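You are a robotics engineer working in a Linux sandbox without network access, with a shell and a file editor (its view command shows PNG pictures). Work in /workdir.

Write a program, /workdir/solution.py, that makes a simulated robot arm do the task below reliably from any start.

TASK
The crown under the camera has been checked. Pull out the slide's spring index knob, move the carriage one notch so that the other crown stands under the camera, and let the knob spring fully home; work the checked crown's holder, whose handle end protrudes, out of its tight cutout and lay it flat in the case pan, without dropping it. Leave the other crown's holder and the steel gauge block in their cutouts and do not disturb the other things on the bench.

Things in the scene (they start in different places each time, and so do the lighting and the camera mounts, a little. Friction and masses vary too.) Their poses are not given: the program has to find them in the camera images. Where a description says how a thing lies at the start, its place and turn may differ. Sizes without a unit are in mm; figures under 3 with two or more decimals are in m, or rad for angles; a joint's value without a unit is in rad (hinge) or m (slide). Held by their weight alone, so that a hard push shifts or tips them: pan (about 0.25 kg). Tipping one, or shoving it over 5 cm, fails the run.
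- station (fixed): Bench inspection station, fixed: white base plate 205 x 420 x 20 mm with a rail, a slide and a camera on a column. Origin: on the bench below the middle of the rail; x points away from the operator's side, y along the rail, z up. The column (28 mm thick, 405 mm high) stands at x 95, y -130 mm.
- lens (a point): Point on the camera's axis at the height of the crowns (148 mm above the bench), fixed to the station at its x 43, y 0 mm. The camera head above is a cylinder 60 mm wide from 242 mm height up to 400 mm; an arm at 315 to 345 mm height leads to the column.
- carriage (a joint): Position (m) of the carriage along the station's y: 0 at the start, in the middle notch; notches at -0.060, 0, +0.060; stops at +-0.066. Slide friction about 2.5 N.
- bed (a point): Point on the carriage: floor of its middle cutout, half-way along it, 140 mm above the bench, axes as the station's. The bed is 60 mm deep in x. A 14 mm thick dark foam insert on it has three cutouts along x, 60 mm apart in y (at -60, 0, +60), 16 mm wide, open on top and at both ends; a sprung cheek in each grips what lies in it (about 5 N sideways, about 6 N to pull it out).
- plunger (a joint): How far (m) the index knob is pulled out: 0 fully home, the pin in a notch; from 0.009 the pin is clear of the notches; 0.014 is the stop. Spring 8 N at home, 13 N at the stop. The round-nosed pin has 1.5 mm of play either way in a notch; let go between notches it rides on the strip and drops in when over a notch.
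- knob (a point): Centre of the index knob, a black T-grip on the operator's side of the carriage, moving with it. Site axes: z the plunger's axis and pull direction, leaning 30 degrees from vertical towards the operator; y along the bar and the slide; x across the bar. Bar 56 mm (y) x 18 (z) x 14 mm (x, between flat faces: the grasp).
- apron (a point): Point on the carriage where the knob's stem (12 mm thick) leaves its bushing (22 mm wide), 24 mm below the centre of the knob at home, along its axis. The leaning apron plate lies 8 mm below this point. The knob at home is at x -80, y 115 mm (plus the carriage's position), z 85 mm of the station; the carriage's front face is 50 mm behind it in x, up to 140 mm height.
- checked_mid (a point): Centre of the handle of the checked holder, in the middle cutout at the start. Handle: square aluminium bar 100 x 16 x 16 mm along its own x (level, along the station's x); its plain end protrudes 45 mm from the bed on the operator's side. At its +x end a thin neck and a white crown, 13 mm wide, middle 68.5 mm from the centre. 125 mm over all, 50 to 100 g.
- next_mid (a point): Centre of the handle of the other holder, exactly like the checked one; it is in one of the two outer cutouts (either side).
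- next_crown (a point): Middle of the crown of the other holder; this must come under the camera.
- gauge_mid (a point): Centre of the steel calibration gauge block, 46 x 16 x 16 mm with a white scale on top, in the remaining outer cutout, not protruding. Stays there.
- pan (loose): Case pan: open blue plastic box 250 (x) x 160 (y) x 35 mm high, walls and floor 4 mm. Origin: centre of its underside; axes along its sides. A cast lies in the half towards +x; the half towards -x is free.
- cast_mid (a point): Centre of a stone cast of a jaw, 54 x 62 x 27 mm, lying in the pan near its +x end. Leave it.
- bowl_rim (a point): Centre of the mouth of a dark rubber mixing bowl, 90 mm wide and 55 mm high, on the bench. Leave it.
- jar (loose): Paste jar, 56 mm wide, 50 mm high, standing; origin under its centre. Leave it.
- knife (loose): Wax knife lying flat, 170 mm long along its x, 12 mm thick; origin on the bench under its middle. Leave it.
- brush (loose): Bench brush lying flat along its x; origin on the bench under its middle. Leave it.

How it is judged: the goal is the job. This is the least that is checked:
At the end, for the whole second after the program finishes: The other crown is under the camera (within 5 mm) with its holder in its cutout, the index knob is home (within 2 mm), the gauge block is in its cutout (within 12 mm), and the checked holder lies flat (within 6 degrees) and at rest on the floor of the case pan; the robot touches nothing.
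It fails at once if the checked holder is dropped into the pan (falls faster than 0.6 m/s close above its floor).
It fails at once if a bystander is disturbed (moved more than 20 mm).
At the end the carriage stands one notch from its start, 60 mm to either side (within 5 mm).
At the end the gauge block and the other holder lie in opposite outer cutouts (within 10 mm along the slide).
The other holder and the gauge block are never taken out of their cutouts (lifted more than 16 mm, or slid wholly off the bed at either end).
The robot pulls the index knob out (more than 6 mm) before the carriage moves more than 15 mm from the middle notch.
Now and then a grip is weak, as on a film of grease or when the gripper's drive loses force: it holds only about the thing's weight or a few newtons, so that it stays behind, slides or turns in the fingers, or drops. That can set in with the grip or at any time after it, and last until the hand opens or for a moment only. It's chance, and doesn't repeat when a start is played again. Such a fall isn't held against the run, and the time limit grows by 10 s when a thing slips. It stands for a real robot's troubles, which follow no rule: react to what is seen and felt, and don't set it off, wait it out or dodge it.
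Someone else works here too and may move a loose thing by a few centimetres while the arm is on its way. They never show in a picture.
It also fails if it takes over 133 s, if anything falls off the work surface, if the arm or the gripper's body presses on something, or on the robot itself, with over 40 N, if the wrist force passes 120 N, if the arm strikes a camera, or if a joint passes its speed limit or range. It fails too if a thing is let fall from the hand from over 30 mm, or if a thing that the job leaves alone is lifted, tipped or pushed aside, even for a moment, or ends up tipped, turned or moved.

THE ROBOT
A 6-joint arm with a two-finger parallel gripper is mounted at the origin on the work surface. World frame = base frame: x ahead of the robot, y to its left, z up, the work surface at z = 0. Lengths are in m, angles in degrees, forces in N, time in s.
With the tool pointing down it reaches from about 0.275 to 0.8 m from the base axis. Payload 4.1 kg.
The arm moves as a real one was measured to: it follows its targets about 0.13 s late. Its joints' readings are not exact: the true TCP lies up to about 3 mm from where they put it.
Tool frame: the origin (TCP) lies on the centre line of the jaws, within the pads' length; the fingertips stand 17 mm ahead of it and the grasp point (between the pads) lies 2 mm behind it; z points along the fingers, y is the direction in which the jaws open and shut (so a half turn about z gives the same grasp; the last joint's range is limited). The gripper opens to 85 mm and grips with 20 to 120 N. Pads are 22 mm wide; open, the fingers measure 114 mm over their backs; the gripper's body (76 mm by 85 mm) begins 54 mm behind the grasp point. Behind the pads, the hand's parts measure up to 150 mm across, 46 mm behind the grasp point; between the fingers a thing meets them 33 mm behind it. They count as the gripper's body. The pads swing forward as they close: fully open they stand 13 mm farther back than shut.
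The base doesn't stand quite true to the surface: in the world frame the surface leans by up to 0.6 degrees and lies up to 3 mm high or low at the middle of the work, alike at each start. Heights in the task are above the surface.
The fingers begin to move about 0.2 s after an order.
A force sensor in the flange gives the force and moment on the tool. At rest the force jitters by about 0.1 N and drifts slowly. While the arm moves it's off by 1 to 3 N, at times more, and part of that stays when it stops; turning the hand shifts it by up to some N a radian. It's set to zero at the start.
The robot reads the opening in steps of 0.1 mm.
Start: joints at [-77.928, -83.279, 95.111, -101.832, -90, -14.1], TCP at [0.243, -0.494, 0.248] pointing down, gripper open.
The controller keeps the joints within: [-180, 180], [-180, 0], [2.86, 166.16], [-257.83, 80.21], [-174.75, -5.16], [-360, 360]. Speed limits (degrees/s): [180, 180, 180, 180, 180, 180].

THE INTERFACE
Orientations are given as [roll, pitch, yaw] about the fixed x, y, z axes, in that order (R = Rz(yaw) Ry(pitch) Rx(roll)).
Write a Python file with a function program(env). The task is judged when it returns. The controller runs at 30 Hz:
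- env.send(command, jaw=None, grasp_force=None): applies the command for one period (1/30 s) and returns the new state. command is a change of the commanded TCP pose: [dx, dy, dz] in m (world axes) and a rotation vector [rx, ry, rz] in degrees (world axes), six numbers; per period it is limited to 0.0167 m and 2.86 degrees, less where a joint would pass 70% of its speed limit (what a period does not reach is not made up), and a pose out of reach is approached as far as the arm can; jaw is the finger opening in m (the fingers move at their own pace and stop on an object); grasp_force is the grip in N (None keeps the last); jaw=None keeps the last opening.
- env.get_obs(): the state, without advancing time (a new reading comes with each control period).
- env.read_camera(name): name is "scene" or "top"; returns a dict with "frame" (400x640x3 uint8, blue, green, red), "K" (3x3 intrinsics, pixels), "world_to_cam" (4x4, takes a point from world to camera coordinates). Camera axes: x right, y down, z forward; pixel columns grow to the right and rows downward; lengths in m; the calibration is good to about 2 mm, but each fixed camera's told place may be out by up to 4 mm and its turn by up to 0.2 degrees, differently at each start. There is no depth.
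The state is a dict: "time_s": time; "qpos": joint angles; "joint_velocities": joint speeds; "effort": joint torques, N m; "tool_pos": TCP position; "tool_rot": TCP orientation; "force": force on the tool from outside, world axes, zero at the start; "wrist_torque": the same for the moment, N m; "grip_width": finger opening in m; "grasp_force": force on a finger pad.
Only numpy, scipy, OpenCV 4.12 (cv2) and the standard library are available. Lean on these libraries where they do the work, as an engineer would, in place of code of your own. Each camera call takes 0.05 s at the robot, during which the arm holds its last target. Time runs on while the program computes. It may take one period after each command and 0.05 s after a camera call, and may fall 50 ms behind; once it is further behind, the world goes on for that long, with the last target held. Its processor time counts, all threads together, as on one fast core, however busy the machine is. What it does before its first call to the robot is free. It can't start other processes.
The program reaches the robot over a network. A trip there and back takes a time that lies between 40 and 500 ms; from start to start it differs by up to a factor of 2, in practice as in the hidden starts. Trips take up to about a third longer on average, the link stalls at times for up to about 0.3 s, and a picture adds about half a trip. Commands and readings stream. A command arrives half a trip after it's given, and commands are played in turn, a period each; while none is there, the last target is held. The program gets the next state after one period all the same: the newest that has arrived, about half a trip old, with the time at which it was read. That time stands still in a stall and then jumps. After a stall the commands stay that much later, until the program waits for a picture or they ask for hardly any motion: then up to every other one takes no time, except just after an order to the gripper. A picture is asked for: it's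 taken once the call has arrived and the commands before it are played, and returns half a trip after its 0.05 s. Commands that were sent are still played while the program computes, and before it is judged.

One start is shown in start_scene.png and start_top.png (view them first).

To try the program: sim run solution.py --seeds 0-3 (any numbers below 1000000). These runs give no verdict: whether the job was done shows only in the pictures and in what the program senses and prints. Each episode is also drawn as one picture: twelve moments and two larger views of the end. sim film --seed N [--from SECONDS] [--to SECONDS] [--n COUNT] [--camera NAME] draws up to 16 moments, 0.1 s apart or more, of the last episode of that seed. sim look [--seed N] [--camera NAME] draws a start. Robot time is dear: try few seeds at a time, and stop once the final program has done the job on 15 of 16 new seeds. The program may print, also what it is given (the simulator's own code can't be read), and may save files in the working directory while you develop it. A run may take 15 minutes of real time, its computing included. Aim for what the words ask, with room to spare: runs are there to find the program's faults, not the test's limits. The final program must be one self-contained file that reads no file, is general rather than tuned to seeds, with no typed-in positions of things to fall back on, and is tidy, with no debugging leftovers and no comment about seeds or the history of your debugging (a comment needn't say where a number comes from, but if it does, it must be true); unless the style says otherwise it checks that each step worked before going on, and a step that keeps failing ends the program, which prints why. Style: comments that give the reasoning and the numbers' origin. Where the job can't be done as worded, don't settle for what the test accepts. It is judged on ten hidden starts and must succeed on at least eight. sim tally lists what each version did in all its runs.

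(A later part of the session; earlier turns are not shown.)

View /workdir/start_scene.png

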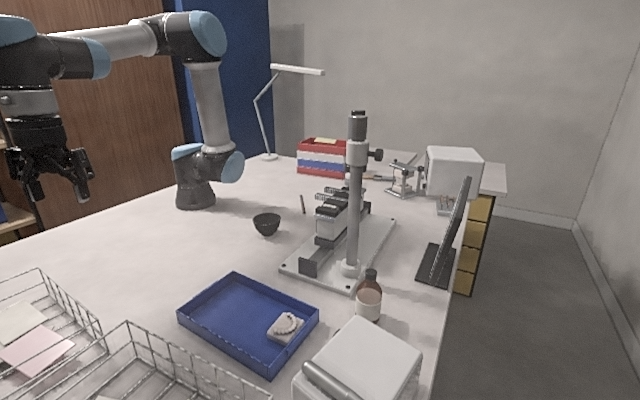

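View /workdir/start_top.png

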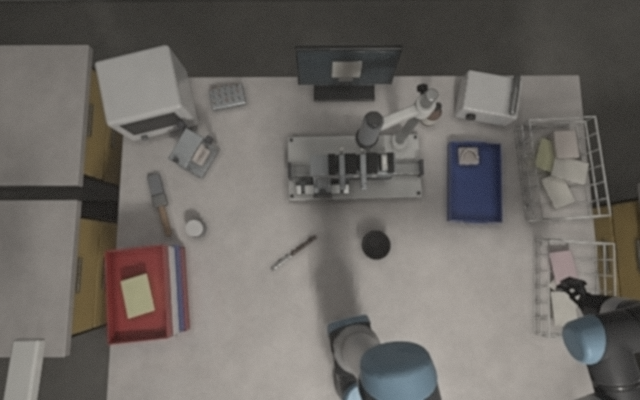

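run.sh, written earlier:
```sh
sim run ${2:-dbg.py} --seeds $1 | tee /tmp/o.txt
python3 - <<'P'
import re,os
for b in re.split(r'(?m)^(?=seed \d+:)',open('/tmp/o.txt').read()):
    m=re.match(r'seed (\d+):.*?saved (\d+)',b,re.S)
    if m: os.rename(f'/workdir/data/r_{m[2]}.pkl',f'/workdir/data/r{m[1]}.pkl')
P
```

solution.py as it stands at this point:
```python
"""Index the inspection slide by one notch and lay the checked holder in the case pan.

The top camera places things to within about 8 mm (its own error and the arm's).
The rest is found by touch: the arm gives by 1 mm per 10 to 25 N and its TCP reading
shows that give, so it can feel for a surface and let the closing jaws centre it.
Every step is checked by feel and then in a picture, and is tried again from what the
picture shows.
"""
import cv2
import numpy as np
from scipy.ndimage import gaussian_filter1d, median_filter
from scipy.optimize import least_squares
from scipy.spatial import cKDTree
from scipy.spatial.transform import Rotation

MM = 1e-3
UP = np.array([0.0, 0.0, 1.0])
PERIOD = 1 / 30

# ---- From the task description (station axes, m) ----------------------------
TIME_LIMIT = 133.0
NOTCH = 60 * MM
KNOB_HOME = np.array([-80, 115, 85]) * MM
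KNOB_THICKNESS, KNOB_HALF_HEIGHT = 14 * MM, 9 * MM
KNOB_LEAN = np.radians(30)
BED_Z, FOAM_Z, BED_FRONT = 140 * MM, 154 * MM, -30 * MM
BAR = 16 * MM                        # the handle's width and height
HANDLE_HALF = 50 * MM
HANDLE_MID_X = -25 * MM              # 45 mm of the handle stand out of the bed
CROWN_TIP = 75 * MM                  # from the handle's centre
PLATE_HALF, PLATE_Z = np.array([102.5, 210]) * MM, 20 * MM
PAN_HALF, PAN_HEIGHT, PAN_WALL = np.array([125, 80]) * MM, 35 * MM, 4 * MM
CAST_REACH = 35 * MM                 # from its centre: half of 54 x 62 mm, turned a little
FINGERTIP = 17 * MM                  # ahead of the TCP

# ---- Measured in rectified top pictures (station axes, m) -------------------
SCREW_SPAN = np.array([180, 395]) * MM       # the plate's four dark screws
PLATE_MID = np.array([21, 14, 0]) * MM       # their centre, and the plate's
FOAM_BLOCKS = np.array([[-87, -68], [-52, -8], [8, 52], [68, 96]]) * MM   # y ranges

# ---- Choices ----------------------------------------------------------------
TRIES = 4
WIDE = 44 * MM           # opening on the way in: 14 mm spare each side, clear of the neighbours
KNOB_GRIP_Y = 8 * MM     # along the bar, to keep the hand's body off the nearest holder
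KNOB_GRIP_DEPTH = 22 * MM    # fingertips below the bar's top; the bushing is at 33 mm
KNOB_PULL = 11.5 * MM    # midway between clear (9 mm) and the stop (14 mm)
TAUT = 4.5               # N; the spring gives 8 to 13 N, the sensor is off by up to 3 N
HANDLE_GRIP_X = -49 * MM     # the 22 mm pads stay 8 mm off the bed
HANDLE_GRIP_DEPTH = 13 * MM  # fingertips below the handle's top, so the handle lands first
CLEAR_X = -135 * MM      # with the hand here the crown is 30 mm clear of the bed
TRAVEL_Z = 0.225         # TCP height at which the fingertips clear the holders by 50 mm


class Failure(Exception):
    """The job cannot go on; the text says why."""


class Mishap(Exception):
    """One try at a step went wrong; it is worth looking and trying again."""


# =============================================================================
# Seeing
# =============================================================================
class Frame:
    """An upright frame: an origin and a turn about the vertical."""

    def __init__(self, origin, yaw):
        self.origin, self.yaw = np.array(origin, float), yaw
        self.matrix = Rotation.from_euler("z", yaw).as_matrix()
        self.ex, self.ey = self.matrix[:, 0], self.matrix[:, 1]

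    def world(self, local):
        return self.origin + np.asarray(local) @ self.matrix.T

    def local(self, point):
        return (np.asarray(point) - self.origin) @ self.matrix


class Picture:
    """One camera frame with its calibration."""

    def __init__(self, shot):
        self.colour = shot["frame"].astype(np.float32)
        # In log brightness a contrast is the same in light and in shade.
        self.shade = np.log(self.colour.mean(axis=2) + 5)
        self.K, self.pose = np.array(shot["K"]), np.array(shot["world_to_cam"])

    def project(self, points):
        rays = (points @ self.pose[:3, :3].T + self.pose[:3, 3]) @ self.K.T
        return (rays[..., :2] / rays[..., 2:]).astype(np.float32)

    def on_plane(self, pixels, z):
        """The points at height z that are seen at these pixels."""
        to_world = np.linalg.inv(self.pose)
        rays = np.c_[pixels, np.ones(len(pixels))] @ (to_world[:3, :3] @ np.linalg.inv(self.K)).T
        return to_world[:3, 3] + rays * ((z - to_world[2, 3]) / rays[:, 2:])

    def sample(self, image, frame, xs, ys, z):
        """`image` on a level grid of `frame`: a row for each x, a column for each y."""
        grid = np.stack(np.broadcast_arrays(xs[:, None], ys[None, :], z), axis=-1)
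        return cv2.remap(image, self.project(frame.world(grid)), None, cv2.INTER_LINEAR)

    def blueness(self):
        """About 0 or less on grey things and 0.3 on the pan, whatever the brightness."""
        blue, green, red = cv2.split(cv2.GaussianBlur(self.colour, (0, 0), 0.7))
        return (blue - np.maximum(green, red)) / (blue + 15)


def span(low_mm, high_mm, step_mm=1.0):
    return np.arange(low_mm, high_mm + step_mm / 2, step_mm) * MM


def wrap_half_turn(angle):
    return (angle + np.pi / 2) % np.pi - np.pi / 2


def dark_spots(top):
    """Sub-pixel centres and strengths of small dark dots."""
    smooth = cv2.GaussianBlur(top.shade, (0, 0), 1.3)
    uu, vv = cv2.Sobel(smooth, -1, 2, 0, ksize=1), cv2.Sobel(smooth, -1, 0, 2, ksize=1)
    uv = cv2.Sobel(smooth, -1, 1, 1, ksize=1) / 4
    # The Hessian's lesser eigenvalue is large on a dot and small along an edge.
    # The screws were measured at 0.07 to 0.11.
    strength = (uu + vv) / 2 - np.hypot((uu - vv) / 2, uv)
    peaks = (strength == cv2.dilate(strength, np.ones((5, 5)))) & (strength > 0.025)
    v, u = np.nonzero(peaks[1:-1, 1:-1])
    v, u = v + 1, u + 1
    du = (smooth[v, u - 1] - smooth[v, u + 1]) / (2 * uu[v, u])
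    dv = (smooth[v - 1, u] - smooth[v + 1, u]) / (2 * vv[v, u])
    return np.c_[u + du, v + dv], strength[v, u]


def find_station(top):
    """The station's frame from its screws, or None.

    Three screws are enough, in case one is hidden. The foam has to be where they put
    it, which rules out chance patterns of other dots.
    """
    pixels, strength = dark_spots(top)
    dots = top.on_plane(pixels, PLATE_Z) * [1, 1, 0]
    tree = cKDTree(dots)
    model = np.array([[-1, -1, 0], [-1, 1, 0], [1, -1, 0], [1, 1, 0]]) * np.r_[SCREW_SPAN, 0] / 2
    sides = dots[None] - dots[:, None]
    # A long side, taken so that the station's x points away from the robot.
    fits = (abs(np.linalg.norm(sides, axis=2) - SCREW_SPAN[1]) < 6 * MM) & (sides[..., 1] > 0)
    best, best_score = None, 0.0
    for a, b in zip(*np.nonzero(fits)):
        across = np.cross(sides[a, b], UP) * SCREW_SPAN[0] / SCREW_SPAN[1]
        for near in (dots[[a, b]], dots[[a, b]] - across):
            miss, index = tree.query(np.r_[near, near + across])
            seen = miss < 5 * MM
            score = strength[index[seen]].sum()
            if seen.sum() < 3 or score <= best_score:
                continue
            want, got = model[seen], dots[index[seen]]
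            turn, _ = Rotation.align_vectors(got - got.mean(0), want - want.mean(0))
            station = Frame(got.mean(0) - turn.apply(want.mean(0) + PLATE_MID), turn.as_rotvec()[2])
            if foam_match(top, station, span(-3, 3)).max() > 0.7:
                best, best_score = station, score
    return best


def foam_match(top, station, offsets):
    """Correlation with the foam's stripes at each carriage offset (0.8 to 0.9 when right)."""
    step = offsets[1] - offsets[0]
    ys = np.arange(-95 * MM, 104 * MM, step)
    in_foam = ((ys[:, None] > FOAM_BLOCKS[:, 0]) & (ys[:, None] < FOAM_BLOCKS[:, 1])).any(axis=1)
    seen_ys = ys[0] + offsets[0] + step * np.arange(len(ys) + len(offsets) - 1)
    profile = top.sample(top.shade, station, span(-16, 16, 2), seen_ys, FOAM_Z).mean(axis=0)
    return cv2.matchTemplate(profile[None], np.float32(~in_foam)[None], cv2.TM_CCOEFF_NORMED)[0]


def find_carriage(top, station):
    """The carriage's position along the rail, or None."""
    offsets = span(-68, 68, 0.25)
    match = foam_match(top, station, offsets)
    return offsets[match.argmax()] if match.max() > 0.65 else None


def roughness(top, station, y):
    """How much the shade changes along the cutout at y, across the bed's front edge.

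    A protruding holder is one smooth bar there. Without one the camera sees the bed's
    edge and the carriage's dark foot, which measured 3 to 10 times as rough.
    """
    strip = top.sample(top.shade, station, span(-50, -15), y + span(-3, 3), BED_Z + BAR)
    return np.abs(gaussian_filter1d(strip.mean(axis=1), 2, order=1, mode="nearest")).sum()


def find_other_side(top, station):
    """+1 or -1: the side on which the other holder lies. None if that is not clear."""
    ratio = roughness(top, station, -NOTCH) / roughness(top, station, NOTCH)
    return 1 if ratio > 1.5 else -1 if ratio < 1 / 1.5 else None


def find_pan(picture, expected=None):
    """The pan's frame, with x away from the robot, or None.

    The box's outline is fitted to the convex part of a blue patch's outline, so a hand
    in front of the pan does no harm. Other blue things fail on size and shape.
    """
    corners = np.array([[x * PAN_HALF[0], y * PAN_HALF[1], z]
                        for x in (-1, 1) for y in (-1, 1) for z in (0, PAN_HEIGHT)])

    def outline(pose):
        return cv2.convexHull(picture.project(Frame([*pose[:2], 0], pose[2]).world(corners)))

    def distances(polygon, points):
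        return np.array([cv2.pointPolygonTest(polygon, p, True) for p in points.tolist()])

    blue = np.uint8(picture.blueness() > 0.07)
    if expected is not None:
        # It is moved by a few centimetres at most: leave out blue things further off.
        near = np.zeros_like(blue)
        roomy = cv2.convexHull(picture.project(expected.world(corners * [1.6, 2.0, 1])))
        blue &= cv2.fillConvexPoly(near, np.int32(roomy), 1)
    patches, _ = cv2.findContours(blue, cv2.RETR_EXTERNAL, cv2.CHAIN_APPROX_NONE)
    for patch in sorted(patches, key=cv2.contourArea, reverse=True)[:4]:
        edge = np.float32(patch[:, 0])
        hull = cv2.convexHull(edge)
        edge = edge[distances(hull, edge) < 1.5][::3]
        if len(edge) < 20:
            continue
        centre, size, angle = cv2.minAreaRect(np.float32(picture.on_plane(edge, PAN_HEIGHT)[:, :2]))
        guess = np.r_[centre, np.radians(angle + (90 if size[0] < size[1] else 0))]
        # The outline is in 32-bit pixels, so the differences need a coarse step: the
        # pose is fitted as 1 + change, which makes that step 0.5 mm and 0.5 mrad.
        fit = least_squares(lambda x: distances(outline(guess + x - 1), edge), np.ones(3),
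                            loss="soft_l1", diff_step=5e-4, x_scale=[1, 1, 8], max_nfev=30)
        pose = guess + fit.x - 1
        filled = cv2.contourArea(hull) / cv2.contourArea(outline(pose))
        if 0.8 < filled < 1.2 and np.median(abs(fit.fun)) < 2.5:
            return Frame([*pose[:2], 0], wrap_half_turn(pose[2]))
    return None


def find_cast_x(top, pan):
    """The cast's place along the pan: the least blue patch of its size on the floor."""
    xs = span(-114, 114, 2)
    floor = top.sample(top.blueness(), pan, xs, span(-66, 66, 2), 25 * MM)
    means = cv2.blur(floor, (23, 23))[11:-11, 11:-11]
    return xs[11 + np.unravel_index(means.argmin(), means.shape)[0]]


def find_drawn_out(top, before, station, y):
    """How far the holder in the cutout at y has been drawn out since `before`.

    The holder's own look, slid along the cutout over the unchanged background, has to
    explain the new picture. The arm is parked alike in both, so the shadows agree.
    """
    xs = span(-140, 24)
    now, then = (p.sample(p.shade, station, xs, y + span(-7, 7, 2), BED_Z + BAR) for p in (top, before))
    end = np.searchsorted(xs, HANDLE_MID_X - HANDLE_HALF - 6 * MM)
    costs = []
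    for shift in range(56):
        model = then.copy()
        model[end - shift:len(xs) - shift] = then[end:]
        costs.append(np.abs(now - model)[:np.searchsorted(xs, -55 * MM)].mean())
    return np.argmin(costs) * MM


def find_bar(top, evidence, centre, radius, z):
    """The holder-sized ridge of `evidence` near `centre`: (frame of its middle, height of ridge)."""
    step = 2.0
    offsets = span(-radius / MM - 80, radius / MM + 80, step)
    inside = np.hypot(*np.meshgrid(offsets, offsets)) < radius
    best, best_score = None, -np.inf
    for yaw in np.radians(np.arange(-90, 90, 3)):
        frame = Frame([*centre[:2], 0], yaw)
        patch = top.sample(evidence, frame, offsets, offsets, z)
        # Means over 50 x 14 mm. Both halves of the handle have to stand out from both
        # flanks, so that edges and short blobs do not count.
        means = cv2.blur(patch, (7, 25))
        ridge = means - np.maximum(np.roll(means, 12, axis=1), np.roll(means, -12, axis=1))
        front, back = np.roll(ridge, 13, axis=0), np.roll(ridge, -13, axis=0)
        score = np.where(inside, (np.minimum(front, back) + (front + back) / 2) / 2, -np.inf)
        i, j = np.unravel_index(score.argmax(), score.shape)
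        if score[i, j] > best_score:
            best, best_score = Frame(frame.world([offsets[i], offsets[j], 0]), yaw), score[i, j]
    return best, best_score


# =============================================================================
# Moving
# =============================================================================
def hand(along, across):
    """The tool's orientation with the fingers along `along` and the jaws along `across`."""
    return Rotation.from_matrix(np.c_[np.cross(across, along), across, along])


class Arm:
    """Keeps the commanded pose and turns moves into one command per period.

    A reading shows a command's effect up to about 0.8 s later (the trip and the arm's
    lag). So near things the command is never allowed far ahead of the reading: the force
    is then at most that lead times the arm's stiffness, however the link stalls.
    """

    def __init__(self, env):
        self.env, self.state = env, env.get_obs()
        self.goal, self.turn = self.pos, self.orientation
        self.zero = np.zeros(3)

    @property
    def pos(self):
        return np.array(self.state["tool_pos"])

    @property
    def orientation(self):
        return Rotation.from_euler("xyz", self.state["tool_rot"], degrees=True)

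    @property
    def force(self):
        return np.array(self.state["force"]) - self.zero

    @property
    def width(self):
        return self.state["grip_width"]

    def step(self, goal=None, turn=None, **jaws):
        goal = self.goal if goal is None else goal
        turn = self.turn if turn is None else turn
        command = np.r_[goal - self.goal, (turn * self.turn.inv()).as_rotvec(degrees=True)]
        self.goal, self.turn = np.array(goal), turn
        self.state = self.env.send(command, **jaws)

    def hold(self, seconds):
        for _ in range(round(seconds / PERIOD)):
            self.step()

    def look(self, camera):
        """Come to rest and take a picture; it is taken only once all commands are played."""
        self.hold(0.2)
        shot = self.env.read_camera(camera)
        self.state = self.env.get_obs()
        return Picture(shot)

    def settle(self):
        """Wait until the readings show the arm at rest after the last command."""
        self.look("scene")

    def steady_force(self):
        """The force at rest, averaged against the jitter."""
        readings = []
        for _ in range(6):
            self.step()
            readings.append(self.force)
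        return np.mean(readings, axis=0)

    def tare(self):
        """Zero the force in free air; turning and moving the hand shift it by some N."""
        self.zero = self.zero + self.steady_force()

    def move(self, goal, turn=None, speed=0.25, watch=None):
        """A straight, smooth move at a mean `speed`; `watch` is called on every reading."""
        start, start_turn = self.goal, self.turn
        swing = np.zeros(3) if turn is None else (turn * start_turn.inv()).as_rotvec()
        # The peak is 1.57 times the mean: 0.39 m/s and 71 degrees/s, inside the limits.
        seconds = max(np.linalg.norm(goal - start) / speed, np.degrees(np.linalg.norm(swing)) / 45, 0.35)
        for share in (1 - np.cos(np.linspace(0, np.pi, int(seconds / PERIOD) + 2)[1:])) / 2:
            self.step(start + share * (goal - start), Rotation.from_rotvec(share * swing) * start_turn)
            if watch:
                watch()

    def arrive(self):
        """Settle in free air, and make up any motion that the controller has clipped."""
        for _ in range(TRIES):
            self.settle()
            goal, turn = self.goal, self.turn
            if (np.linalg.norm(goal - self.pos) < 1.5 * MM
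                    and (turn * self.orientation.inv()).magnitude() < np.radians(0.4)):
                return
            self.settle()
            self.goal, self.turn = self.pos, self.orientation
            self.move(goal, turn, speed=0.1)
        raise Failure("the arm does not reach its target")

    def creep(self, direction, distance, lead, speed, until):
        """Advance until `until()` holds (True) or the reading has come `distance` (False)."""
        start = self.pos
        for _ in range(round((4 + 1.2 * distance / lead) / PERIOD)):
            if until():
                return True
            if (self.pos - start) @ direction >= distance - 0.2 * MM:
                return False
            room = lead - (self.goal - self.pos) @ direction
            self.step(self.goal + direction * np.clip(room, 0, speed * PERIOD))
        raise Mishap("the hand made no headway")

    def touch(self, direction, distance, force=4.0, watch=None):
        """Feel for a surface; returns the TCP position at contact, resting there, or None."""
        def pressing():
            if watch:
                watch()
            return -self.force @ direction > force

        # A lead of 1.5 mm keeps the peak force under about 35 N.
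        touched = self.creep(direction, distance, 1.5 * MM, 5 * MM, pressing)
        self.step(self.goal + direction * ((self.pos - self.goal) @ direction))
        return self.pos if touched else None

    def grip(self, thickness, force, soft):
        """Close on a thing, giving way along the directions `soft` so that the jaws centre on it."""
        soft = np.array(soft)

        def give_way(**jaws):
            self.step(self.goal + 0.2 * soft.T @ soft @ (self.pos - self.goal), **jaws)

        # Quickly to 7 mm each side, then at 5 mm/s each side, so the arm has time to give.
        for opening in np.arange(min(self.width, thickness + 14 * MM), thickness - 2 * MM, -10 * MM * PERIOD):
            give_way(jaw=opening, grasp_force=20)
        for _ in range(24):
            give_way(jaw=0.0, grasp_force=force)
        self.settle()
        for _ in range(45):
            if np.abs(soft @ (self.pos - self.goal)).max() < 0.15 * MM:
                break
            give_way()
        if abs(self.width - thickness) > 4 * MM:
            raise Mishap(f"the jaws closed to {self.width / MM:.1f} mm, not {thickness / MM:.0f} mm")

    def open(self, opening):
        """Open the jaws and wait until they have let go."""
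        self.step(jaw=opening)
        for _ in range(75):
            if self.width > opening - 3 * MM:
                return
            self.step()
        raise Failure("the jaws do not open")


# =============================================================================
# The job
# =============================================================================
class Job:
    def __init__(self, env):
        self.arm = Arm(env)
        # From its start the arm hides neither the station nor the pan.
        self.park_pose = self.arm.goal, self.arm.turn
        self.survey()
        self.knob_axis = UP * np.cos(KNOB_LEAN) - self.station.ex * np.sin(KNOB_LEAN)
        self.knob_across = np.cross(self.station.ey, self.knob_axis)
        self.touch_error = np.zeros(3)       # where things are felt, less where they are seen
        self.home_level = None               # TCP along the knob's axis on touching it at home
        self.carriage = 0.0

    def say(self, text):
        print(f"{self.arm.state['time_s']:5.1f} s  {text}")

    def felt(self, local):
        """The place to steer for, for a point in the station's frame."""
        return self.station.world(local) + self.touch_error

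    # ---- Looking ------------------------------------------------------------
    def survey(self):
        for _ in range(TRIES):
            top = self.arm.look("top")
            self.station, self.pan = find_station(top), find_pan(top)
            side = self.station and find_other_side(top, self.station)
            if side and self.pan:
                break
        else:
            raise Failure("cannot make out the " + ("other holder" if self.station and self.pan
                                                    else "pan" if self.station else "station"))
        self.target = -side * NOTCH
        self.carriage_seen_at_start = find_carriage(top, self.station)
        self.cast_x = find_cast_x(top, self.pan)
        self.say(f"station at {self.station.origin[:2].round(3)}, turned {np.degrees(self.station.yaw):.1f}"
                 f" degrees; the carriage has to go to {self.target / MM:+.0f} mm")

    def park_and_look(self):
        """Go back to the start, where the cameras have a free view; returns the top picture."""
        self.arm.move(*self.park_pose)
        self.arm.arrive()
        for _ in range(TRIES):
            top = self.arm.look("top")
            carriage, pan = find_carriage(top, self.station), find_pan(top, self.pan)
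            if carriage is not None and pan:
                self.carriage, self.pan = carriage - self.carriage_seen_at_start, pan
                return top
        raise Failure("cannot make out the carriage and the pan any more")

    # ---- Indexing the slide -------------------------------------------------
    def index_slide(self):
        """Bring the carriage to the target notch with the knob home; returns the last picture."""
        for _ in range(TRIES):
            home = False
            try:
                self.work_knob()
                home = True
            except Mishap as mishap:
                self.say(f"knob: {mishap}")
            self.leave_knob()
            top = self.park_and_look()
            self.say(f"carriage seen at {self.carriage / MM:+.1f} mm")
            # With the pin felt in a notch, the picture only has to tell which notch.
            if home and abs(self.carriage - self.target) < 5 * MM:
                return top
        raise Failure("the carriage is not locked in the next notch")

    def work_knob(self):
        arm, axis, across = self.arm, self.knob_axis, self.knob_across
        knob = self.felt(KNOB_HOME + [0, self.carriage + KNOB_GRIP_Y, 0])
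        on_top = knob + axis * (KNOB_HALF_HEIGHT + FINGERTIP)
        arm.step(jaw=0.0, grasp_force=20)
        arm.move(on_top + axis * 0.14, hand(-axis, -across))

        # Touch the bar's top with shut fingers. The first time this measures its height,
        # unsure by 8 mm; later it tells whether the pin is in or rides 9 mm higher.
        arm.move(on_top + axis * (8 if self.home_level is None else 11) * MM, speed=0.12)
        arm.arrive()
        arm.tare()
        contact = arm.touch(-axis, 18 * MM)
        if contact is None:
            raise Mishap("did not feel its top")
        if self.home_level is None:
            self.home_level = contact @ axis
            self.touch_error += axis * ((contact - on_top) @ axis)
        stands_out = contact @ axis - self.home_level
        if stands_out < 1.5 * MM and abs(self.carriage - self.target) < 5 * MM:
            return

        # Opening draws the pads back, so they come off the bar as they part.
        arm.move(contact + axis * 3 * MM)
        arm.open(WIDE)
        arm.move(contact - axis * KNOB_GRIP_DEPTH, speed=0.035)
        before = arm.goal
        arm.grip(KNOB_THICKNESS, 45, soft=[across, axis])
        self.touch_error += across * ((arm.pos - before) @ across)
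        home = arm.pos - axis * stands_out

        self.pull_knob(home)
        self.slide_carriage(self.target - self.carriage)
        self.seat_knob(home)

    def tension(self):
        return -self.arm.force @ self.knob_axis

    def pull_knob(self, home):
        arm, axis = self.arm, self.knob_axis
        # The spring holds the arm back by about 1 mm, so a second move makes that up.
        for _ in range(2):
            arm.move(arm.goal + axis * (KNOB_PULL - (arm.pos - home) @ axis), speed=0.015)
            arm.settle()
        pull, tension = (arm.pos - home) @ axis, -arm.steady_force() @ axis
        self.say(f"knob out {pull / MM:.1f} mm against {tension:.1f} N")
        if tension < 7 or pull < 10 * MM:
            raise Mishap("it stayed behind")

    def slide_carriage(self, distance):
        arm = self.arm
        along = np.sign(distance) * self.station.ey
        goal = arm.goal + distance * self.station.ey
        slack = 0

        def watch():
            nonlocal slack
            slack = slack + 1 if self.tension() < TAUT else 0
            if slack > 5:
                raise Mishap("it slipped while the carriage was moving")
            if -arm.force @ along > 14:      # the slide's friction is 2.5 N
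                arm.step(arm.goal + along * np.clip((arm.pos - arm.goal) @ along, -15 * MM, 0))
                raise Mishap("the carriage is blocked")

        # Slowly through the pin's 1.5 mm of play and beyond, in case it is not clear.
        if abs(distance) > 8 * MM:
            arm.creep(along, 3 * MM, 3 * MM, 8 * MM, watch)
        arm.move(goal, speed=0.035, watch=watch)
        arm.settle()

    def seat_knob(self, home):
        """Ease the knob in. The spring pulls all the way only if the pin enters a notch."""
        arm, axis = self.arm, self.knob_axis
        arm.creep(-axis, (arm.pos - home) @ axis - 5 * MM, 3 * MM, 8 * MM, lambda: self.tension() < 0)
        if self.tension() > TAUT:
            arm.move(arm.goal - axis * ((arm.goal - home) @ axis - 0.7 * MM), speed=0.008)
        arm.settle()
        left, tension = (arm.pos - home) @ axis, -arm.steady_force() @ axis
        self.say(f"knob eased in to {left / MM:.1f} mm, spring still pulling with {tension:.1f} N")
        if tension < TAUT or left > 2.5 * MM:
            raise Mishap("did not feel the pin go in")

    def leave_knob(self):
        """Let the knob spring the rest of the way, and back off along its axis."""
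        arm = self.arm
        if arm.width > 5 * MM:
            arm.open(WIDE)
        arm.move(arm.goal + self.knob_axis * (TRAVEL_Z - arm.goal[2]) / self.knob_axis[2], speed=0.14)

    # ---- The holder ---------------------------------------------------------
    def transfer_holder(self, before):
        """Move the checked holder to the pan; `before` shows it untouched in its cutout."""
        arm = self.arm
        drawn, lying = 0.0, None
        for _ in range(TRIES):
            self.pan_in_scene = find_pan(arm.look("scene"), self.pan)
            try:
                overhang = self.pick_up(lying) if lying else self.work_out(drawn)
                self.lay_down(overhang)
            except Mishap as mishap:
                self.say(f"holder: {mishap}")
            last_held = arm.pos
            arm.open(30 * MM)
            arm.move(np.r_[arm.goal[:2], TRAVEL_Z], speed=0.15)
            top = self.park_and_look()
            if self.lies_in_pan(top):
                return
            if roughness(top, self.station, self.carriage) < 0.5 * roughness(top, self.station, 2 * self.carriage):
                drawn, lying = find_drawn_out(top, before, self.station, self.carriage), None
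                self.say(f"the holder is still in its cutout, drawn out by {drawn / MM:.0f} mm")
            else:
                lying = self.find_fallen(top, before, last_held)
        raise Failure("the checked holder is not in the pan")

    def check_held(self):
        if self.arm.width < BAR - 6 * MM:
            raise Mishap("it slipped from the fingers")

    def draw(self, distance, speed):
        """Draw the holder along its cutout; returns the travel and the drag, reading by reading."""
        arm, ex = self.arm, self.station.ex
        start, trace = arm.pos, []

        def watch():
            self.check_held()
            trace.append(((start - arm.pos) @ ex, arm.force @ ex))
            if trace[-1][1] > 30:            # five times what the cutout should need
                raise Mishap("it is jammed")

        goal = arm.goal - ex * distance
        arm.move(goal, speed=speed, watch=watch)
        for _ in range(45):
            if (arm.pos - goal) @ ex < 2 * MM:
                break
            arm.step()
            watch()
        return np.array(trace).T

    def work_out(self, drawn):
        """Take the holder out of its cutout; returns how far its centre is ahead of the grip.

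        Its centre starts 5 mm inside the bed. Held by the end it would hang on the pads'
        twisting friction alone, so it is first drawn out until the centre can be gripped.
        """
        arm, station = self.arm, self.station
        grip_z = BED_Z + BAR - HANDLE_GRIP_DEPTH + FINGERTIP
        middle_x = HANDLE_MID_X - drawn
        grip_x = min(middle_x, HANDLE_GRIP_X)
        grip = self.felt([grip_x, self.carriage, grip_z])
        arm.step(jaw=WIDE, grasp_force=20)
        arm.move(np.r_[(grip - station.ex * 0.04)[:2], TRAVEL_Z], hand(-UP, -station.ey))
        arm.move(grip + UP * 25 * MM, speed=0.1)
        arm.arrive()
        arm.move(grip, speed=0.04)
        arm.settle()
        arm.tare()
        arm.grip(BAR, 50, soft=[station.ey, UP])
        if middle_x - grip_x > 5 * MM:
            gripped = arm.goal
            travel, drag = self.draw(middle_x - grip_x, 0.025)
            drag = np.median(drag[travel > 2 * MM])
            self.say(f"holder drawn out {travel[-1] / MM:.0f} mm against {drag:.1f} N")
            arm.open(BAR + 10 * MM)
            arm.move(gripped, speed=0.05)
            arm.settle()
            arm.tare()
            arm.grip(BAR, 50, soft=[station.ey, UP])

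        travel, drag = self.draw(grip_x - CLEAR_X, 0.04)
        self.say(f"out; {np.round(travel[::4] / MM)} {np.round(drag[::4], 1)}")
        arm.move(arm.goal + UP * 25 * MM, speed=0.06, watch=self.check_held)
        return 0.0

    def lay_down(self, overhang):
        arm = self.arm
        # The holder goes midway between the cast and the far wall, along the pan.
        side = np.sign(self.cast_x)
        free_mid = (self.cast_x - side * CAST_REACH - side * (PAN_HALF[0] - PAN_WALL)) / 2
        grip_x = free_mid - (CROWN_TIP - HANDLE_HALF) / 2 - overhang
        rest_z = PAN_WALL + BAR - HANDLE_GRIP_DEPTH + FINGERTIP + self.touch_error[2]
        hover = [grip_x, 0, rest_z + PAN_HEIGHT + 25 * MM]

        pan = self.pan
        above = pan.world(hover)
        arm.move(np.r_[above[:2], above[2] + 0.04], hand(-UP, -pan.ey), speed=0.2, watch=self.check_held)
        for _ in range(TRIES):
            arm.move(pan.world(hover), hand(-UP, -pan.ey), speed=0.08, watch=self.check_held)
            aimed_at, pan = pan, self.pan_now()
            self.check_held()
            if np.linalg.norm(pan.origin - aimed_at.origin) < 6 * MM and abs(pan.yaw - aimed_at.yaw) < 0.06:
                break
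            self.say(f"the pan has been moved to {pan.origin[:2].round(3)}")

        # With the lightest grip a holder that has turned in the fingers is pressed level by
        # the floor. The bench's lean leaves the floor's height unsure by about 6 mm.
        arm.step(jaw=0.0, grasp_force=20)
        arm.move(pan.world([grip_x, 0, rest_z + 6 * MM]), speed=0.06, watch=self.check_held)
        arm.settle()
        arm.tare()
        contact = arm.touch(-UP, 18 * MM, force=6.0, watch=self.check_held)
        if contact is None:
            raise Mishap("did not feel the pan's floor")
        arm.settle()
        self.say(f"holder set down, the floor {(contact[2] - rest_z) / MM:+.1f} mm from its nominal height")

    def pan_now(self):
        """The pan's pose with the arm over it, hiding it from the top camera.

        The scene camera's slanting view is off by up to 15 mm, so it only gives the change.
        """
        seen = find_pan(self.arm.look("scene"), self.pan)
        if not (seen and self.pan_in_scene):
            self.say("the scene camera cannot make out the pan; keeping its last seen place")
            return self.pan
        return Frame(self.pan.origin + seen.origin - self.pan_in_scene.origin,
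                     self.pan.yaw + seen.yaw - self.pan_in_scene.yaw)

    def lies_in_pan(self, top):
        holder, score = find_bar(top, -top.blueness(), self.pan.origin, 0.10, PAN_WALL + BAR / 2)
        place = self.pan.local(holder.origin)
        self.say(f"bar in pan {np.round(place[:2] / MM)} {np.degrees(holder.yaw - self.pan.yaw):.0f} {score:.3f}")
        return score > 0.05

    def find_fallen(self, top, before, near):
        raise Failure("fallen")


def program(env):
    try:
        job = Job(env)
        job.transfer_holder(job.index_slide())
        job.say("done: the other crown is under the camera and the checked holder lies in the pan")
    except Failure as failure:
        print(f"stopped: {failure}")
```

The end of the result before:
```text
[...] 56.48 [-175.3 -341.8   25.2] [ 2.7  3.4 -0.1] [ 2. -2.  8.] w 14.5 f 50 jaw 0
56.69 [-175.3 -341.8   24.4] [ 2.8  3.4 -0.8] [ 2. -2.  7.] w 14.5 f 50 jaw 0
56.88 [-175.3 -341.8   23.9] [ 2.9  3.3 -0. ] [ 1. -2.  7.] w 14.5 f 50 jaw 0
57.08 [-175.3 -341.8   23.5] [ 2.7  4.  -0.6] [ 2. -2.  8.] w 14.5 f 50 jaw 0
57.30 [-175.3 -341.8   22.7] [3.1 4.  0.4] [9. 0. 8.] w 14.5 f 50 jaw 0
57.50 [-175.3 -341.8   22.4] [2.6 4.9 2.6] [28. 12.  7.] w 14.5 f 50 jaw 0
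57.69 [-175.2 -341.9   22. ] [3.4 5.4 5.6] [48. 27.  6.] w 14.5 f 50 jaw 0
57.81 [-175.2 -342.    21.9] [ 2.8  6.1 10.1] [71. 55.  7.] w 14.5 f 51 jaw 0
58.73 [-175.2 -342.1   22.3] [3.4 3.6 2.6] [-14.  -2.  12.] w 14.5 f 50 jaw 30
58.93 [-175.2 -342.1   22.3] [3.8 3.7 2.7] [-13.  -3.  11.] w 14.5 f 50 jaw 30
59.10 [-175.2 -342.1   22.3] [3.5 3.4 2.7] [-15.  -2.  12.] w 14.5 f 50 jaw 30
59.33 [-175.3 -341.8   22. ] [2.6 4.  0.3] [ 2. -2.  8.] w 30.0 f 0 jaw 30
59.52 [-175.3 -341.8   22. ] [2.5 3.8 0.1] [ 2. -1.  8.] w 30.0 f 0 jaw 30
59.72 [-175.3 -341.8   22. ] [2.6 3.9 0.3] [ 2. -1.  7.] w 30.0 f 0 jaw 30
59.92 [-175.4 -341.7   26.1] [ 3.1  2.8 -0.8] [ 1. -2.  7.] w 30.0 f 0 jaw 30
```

```bash
cd /workdir; python3 - <<'E'
s=open('solution.py').read()
def rep(a,b,n=1):
    global s
    assert s.count(a)==n,(a,s.count(a)); s=s.replace(a,b)
rep("""        soft = np.array(soft)

""","""        soft = np.array(soft)
        self.settle()
        self.tare()

""")
rep("""        arm.move(grip, speed=0.04)
        arm.settle()
        arm.tare()
""","""        arm.move(grip, speed=0.04)
""")
rep("""            arm.move(gripped, speed=0.05)
            arm.settle()
            arm.tare()
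""","""            arm.move(gripped, speed=0.05)
""")
rep("""        # A lead of 1.5 mm keeps the peak force under about 35 N.
        touched = self.creep(direction, distance, 1.5 * MM, 5 * MM, pressing)""","""        touched = self.creep(direction, distance, lead, 5 * MM, pressing)""")
rep("def touch(self, direction, distance, force=4.0, watch=None)","def touch(self, direction, distance, lead, force=4.0, watch=None)")
rep("arm.touch(-axis, 18 * MM)","arm.touch(-axis, 18 * MM, lead=1.1 * MM)      # up to 35 N on the steel")
rep("arm.touch(-UP, 18 * MM, force","arm.touch(-UP, 18 * MM, lead=1.5 * MM, force")
rep("arm.grip(BAR, 50,","arm.grip(BAR, 40,",2)
rep("""        arm.step(jaw=0.0, grasp_force=20)
        arm.move(pan.world([grip_x, 0, rest_z""","""        arm.move(pan.world([grip_x, 0, rest_z""")
rep("""        holder, score = find_bar(top, -top.blueness(), self.pan.origin, 0.10, PAN_WALL + BAR / 2)
""","""        side = np.sign(self.cast_x)
        xs = [-side * (PAN_HALF[0] - 6 * MM), self.cast_x - side * CAST_REACH]
        floor = [[x, y * (PAN_HALF[1] - 6 * MM), BAR] for x in xs for y in (-1, 1)]
        free = cv2.fillConvexPoly(np.zeros(top.shade.shape, np.uint8), np.int32(cv2.convexHull(top.project(self.pan.world(floor))).round()), 1) > 0
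        grey = -top.blueness()
        grey[~free] = np.median(grey[free])
        holder, score = find_bar(top, grey, self.pan.origin, 0.10, PAN_WALL + BAR / 2)
""")
open('solution.py','w').write(s)
E
bash run.sh 3-10
```

```text
seed 3: ran (90.75 s, 0.23 s of it while the program computed)
  peaks (forces smoothed over 0.04 s; joint_speed as a share of its limit): {'wrist_N': 34.32, 'joint_speed': 0.4}
  printed:
      0.7 s  station at [ 0.668 -0.003], turned 6.4 degrees; the carriage has to go to +60 mm
     21.2 s  knob out 11.5 mm against 13.2 N
     28.1 s  knob eased in to 0.7 mm, spring still pulling with -3.8 N
     28.1 s  knob: did not feel the pin go in
     34.7 s  carriage seen at +59.7 mm
     52.1 s  carriage seen at +59.7 mm
     64.1 s  holder drawn out 22 mm against 7.1 N
     72.4 s  out; [-0. -0. -0.  0.  0.  0.  3.  7. 11. 19. 23. 27. 40. 48. 53. 61. 67. 76.
     80. 82.] [ 0.  -0.2 -0.3 -0.1  1.1  7.3  6.8  8.2  7.1  8.1  7.1  6.6  2.2  2.4
      1.5  1.5  1.3  1.   0.7  1.5]
     83.4 s  holder set down, the floor -2.7 mm from its nominal height
     89.0 s  bar in pan [-46.  -6.] 2 0.199
     89.0 s  done: the other crown is under the camera and the checked holder lies in the pan
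    saved 10795472
seed 4: ran (80.64 s, 0.24 s of it while the program computed)
  peaks (forces smoothed over 0.04 s; joint_speed as a share of its limit): {'wrist_N': 29.81, 'joint_speed': 0.45}
  printed:
      0.5 s  station at [0.648 0.02 ], turned -5.3 degrees; the carriage has to go to +60 mm
     18.7 s  knob out 11.5 mm against 13.5 N
     24.4 s  knob eased in to 0.7 mm, spring still pulling with -1.6 N
     24.4 s  knob: did not feel the pin go in
     30.6 s  carriage seen at +59.7 mm
     45.9 s  carriage seen at +59.7 mm
     56.6 s  holder drawn out 22 mm against 5.7 N
     63.7 s  out; [ 0. -0.  0.  0.  1.  4.  7. 12. 18. 24. 33. 40. 49. 56. 64. 71. 77. 81.
     84.] [-0.4 -0.3 -0.1  1.2  7.   6.2  8.2  6.9  7.2  7.1  2.2  1.1  1.5  2.1
      2.   1.8  1.4  0.4  1.8]
     73.8 s  holder set down, the floor -3.3 mm from its nominal height
     79.0 s  bar in pan [-52.  -0.] 0 0.210
     79.0 s  done: the other crown is under the camera and the checked holder lies in the pan
    saved 10458427
seed 5: ran (89.23 s, 0.25 s of it while the program computed)
  peaks (forces smoothed over 0.04 s; joint_speed as a share of its limit): {'wrist_N': 31.55, 'joint_speed': 0.47}
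  printed:
      0.8 s  station at [0.604 0.029], turned -0.6 degrees; the carriage has to go to +60 mm
     20.9 s  knob out 11.5 mm against 13.0 N
     27.8 s  knob eased in to 0.7 mm, spring still pulling with -3.2 N
     27.8 s  knob: did not feel the pin go in
     34.6 s  carriage seen at +59.7 mm
     51.9 s  carriage seen at +59.7 mm
     63.6 s  holder drawn out 22 mm against 5.5 N
     71.4 s  out; [-0. -0. -0. -0. -0.  0.  1.  4.  9. 12. 23. 30. 35. 46. 54. 62. 69. 75.
     79. 83.] [-0.6 -0.8 -0.7 -1.1 -0.6  5.5  5.7  6.   6.1  6.6  5.2  5.7  2.5  1.
      0.4 -0.4  0.4 -0.6  0.7  1. ]
     82.2 s  holder set down, the floor -2.7 mm from its nominal height
     87.5 s  bar in pan [-44.  -0.] 0 0.242
     87.5 s  done: the other crown is under the camera and the checked holder lies in the pan
    saved 10119633
seed 6: ran (100.23 s, 0.28 s of it while the program computed)
  peaks (forces smoothed over 0.04 s; joint_speed as a share of its limit): {'wrist_N': 32.31, 'joint_speed': 0.51}
  printed:
      0.8 s  station at [0.573 0.14 ], turned 1.8 degrees; the carriage has to go to -60 mm
     22.2 s  knob out 11.5 mm against 13.5 N
     29.2 s  knob eased in to 0.5 mm, spring still pulling with 9.9 N
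     36.3 s  carriage seen at -59.5 mm
     48.6 s  holder drawn out 22 mm against 6.9 N
     56.4 s  holder: it slipped from the fingers
     62.5 s  bar in pan [ 5. 68.] -1 0.031
     62.5 s  the holder is still in its cutout, drawn out by 16 mm
     74.4 s  holder drawn out 6 mm against 8.6 N
     82.6 s  out; [ 0.  0. -0. -0.  0.  0.  1.  5.  9. 13. 20. 25. 30. 42. 52. 60. 67. 73.
     78. 83.] [-1.8 -1.8 -1.7 -1.8 -1.5  3.4  7.6  7.4  8.7  8.4  5.3  5.2  2.4  0.5
      0.   0.7  0.6  0.9  0.9  1.8]
     92.7 s  holder set down, the floor +0.4 mm from its nominal height
     98.5 s  bar in pan [-48.  -3.] -1 0.181
     98.5 s  done: the other crown is under the camera and the checked holder lies in the pan
    saved 8345530
seed 7: ran (88.62 s, 0.31 s of it while the program computed)
  peaks (forces smoothed over 0.04 s; joint_speed as a share of its limit): {'wrist_N': 33.77, 'joint_speed': 0.5}
  printed:
      0.6 s  station at [0.556 0.063], turned -1.6 degrees; the carriage has to go to -60 mm
     19.6 s  knob out 11.5 mm against 14.0 N
     25.6 s  knob eased in to 0.6 mm, spring still pulling with 8.4 N
     31.7 s  carriage seen at -59.5 mm
     42.6 s  holder drawn out 22 mm against 7.4 N
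     49.6 s  holder: it slipped from the fingers
     54.7 s  bar in pan [-1. 70.] 1 0.035
     54.7 s  the holder is still in its cutout, drawn out by 10 mm
     65.2 s  holder drawn out 12 mm against 9.3 N
     72.6 s  out; [-0. -0.  0. -0.  0.  1.  5.  8. 14. 23. 28. 39. 47. 55. 63. 67. 75. 80.
     84.] [-1.2 -1.5 -1.3 -1.1  3.9  7.2  7.4  8.4  6.4  1.7  1.5  1.6  1.   1.5
      0.4  1.4  1.1  1.6  0.3]
     81.8 s  holder set down, the floor -1.6 mm from its nominal height
     87.0 s  bar in pan [-58.  -4.] 0 0.233
     87.0 s  done: the other crown is under the camera and the checked holder lies in the pan
    saved 10196442
seed 8: ran (83.11 s, 0.2 s of it while the program computed)
  peaks (forces smoothed over 0.04 s; joint_speed as a share of its limit): {'wrist_N': 41.72, 'joint_speed': 0.54}
  printed:
      0.5 s  station at [0.535 0.096], turned 11.0 degrees; the carriage has to go to +60 mm
     18.6 s  knob out 11.5 mm against 13.8 N
     24.7 s  knob eased in to 0.7 mm, spring still pulling with -5.5 N
     24.7 s  knob: did not feel the pin go in
     31.1 s  carriage seen at +60.0 mm
     46.9 s  carriage seen at +60.2 mm
     58.2 s  holder drawn out 22 mm against 5.3 N
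     65.7 s  out; [-0. -0.  0.  0.  0.  3.  6. 10. 16. 25. 31. 38. 49. 55. 62. 71. 76. 77.
     82.] [-1.2 -0.7 -0.7 -0.7  5.7  6.2  6.3  6.7  6.6  5.2  4.4  1.7  1.5  0.7
      1.2  0.   1.4  0.3  0.5]
     76.4 s  holder set down, the floor -3.9 mm from its nominal height
     81.5 s  bar in pan [-46.  -3.] 1 0.231
     81.5 s  done: the other crown is under the camera and the checked holder lies in the pan
    saved 7106449
seed 9: ran (67.85 s, 0.22 s of it while the program computed)
  peaks (forces smoothed over 0.04 s; joint_speed as a share of its limit): {'wrist_N': 56.32, 'joint_speed': 0.39}
  printed:
      0.7 s  station at [0.57  0.007], turned 10.7 degrees; the carriage has to go to -60 mm
     19.3 s  knob out 11.5 mm against 12.6 N
     26.1 s  knob eased in to 0.5 mm, spring still pulling with 8.7 N
     32.2 s  carriage seen at -59.5 mm
     43.1 s  holder drawn out 22 mm against 5.3 N
     51.0 s  out; [ 0. -0. -0. -0.  0.  1.  2.  6. 12. 17. 25. 32. 39. 50. 56. 63. 70. 78.
     80. 83.] [-0.8 -0.5 -0.3 -0.9  1.2  5.2  6.1  6.1  5.5  5.5  5.4  1.4  1.8  1.2
      0.7  1.7  1.3  1.3  0.7 -0.1]
     60.6 s  holder set down, the floor -1.5 mm from its nominal height
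     66.2 s  bar in pan [-36.  -0.] 0 0.238
     66.2 s  done: the other crown is under the camera and the checked holder lies in the pan
    saved 11173774
seed 10: ran (93.59 s, 0.16 s of it while the program computed)
  peaks (forces smoothed over 0.04 s; joint_speed as a share of its limit): {'wrist_N': 29.4, 'joint_speed': 0.45}
  printed:
      0.8 s  station at [ 0.619 -0.021], turned -3.7 degrees; the carriage has to go to +60 mm
     21.8 s  knob out 11.5 mm against 12.9 N
     29.3 s  knob eased in to 0.7 mm, spring still pulling with -7.5 N
     29.3 s  knob: did not feel the pin go in
     36.2 s  carriage seen at +59.5 mm
     54.3 s  carriage seen at +59.7 mm
     66.3 s  holder drawn out 22 mm against 0.3 N
     74.6 s  out; [ 0.  0. -0.  0.  0.  0.  2.  4.  8. 11. 21. 27. 37. 42. 50. 54. 68. 74.
     77. 83.] [-0.5 -0.7 -0.2 -0.6 -0.5  6.   6.1  6.4  7.9  6.5  6.3  5.2  6.5  6.8
      6.2  5.7  0.8  0.5  1.4  1.8]
     86.2 s  holder set down, the floor -2.7 mm from its nominal height
     91.9 s  bar in pan [-22.  -2.] -1 0.208
     91.9 s  done: the other crown is under the camera and the checked holder lies in the pan
    saved 7440946
seed 3 drawn, picture: /workdir/pics/film_51_3.png
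seed 4 drawn, picture: /workdir/pics/film_51_4.png
seed 5 drawn, picture: /workdir/pics/film_51_5.png
seed 6 drawn, picture: /workdir/pics/film_51_6.png
seed 7 drawn, picture: /workdir/pics/film_51_7.png
seed 8 drawn, picture: /workdir/pics/film_51_8.png
seed 9 drawn, picture: /workdir/pics/film_51_9.png
seed 10 drawn, picture: /workdir/pics/film_51_10.png
8 run
```

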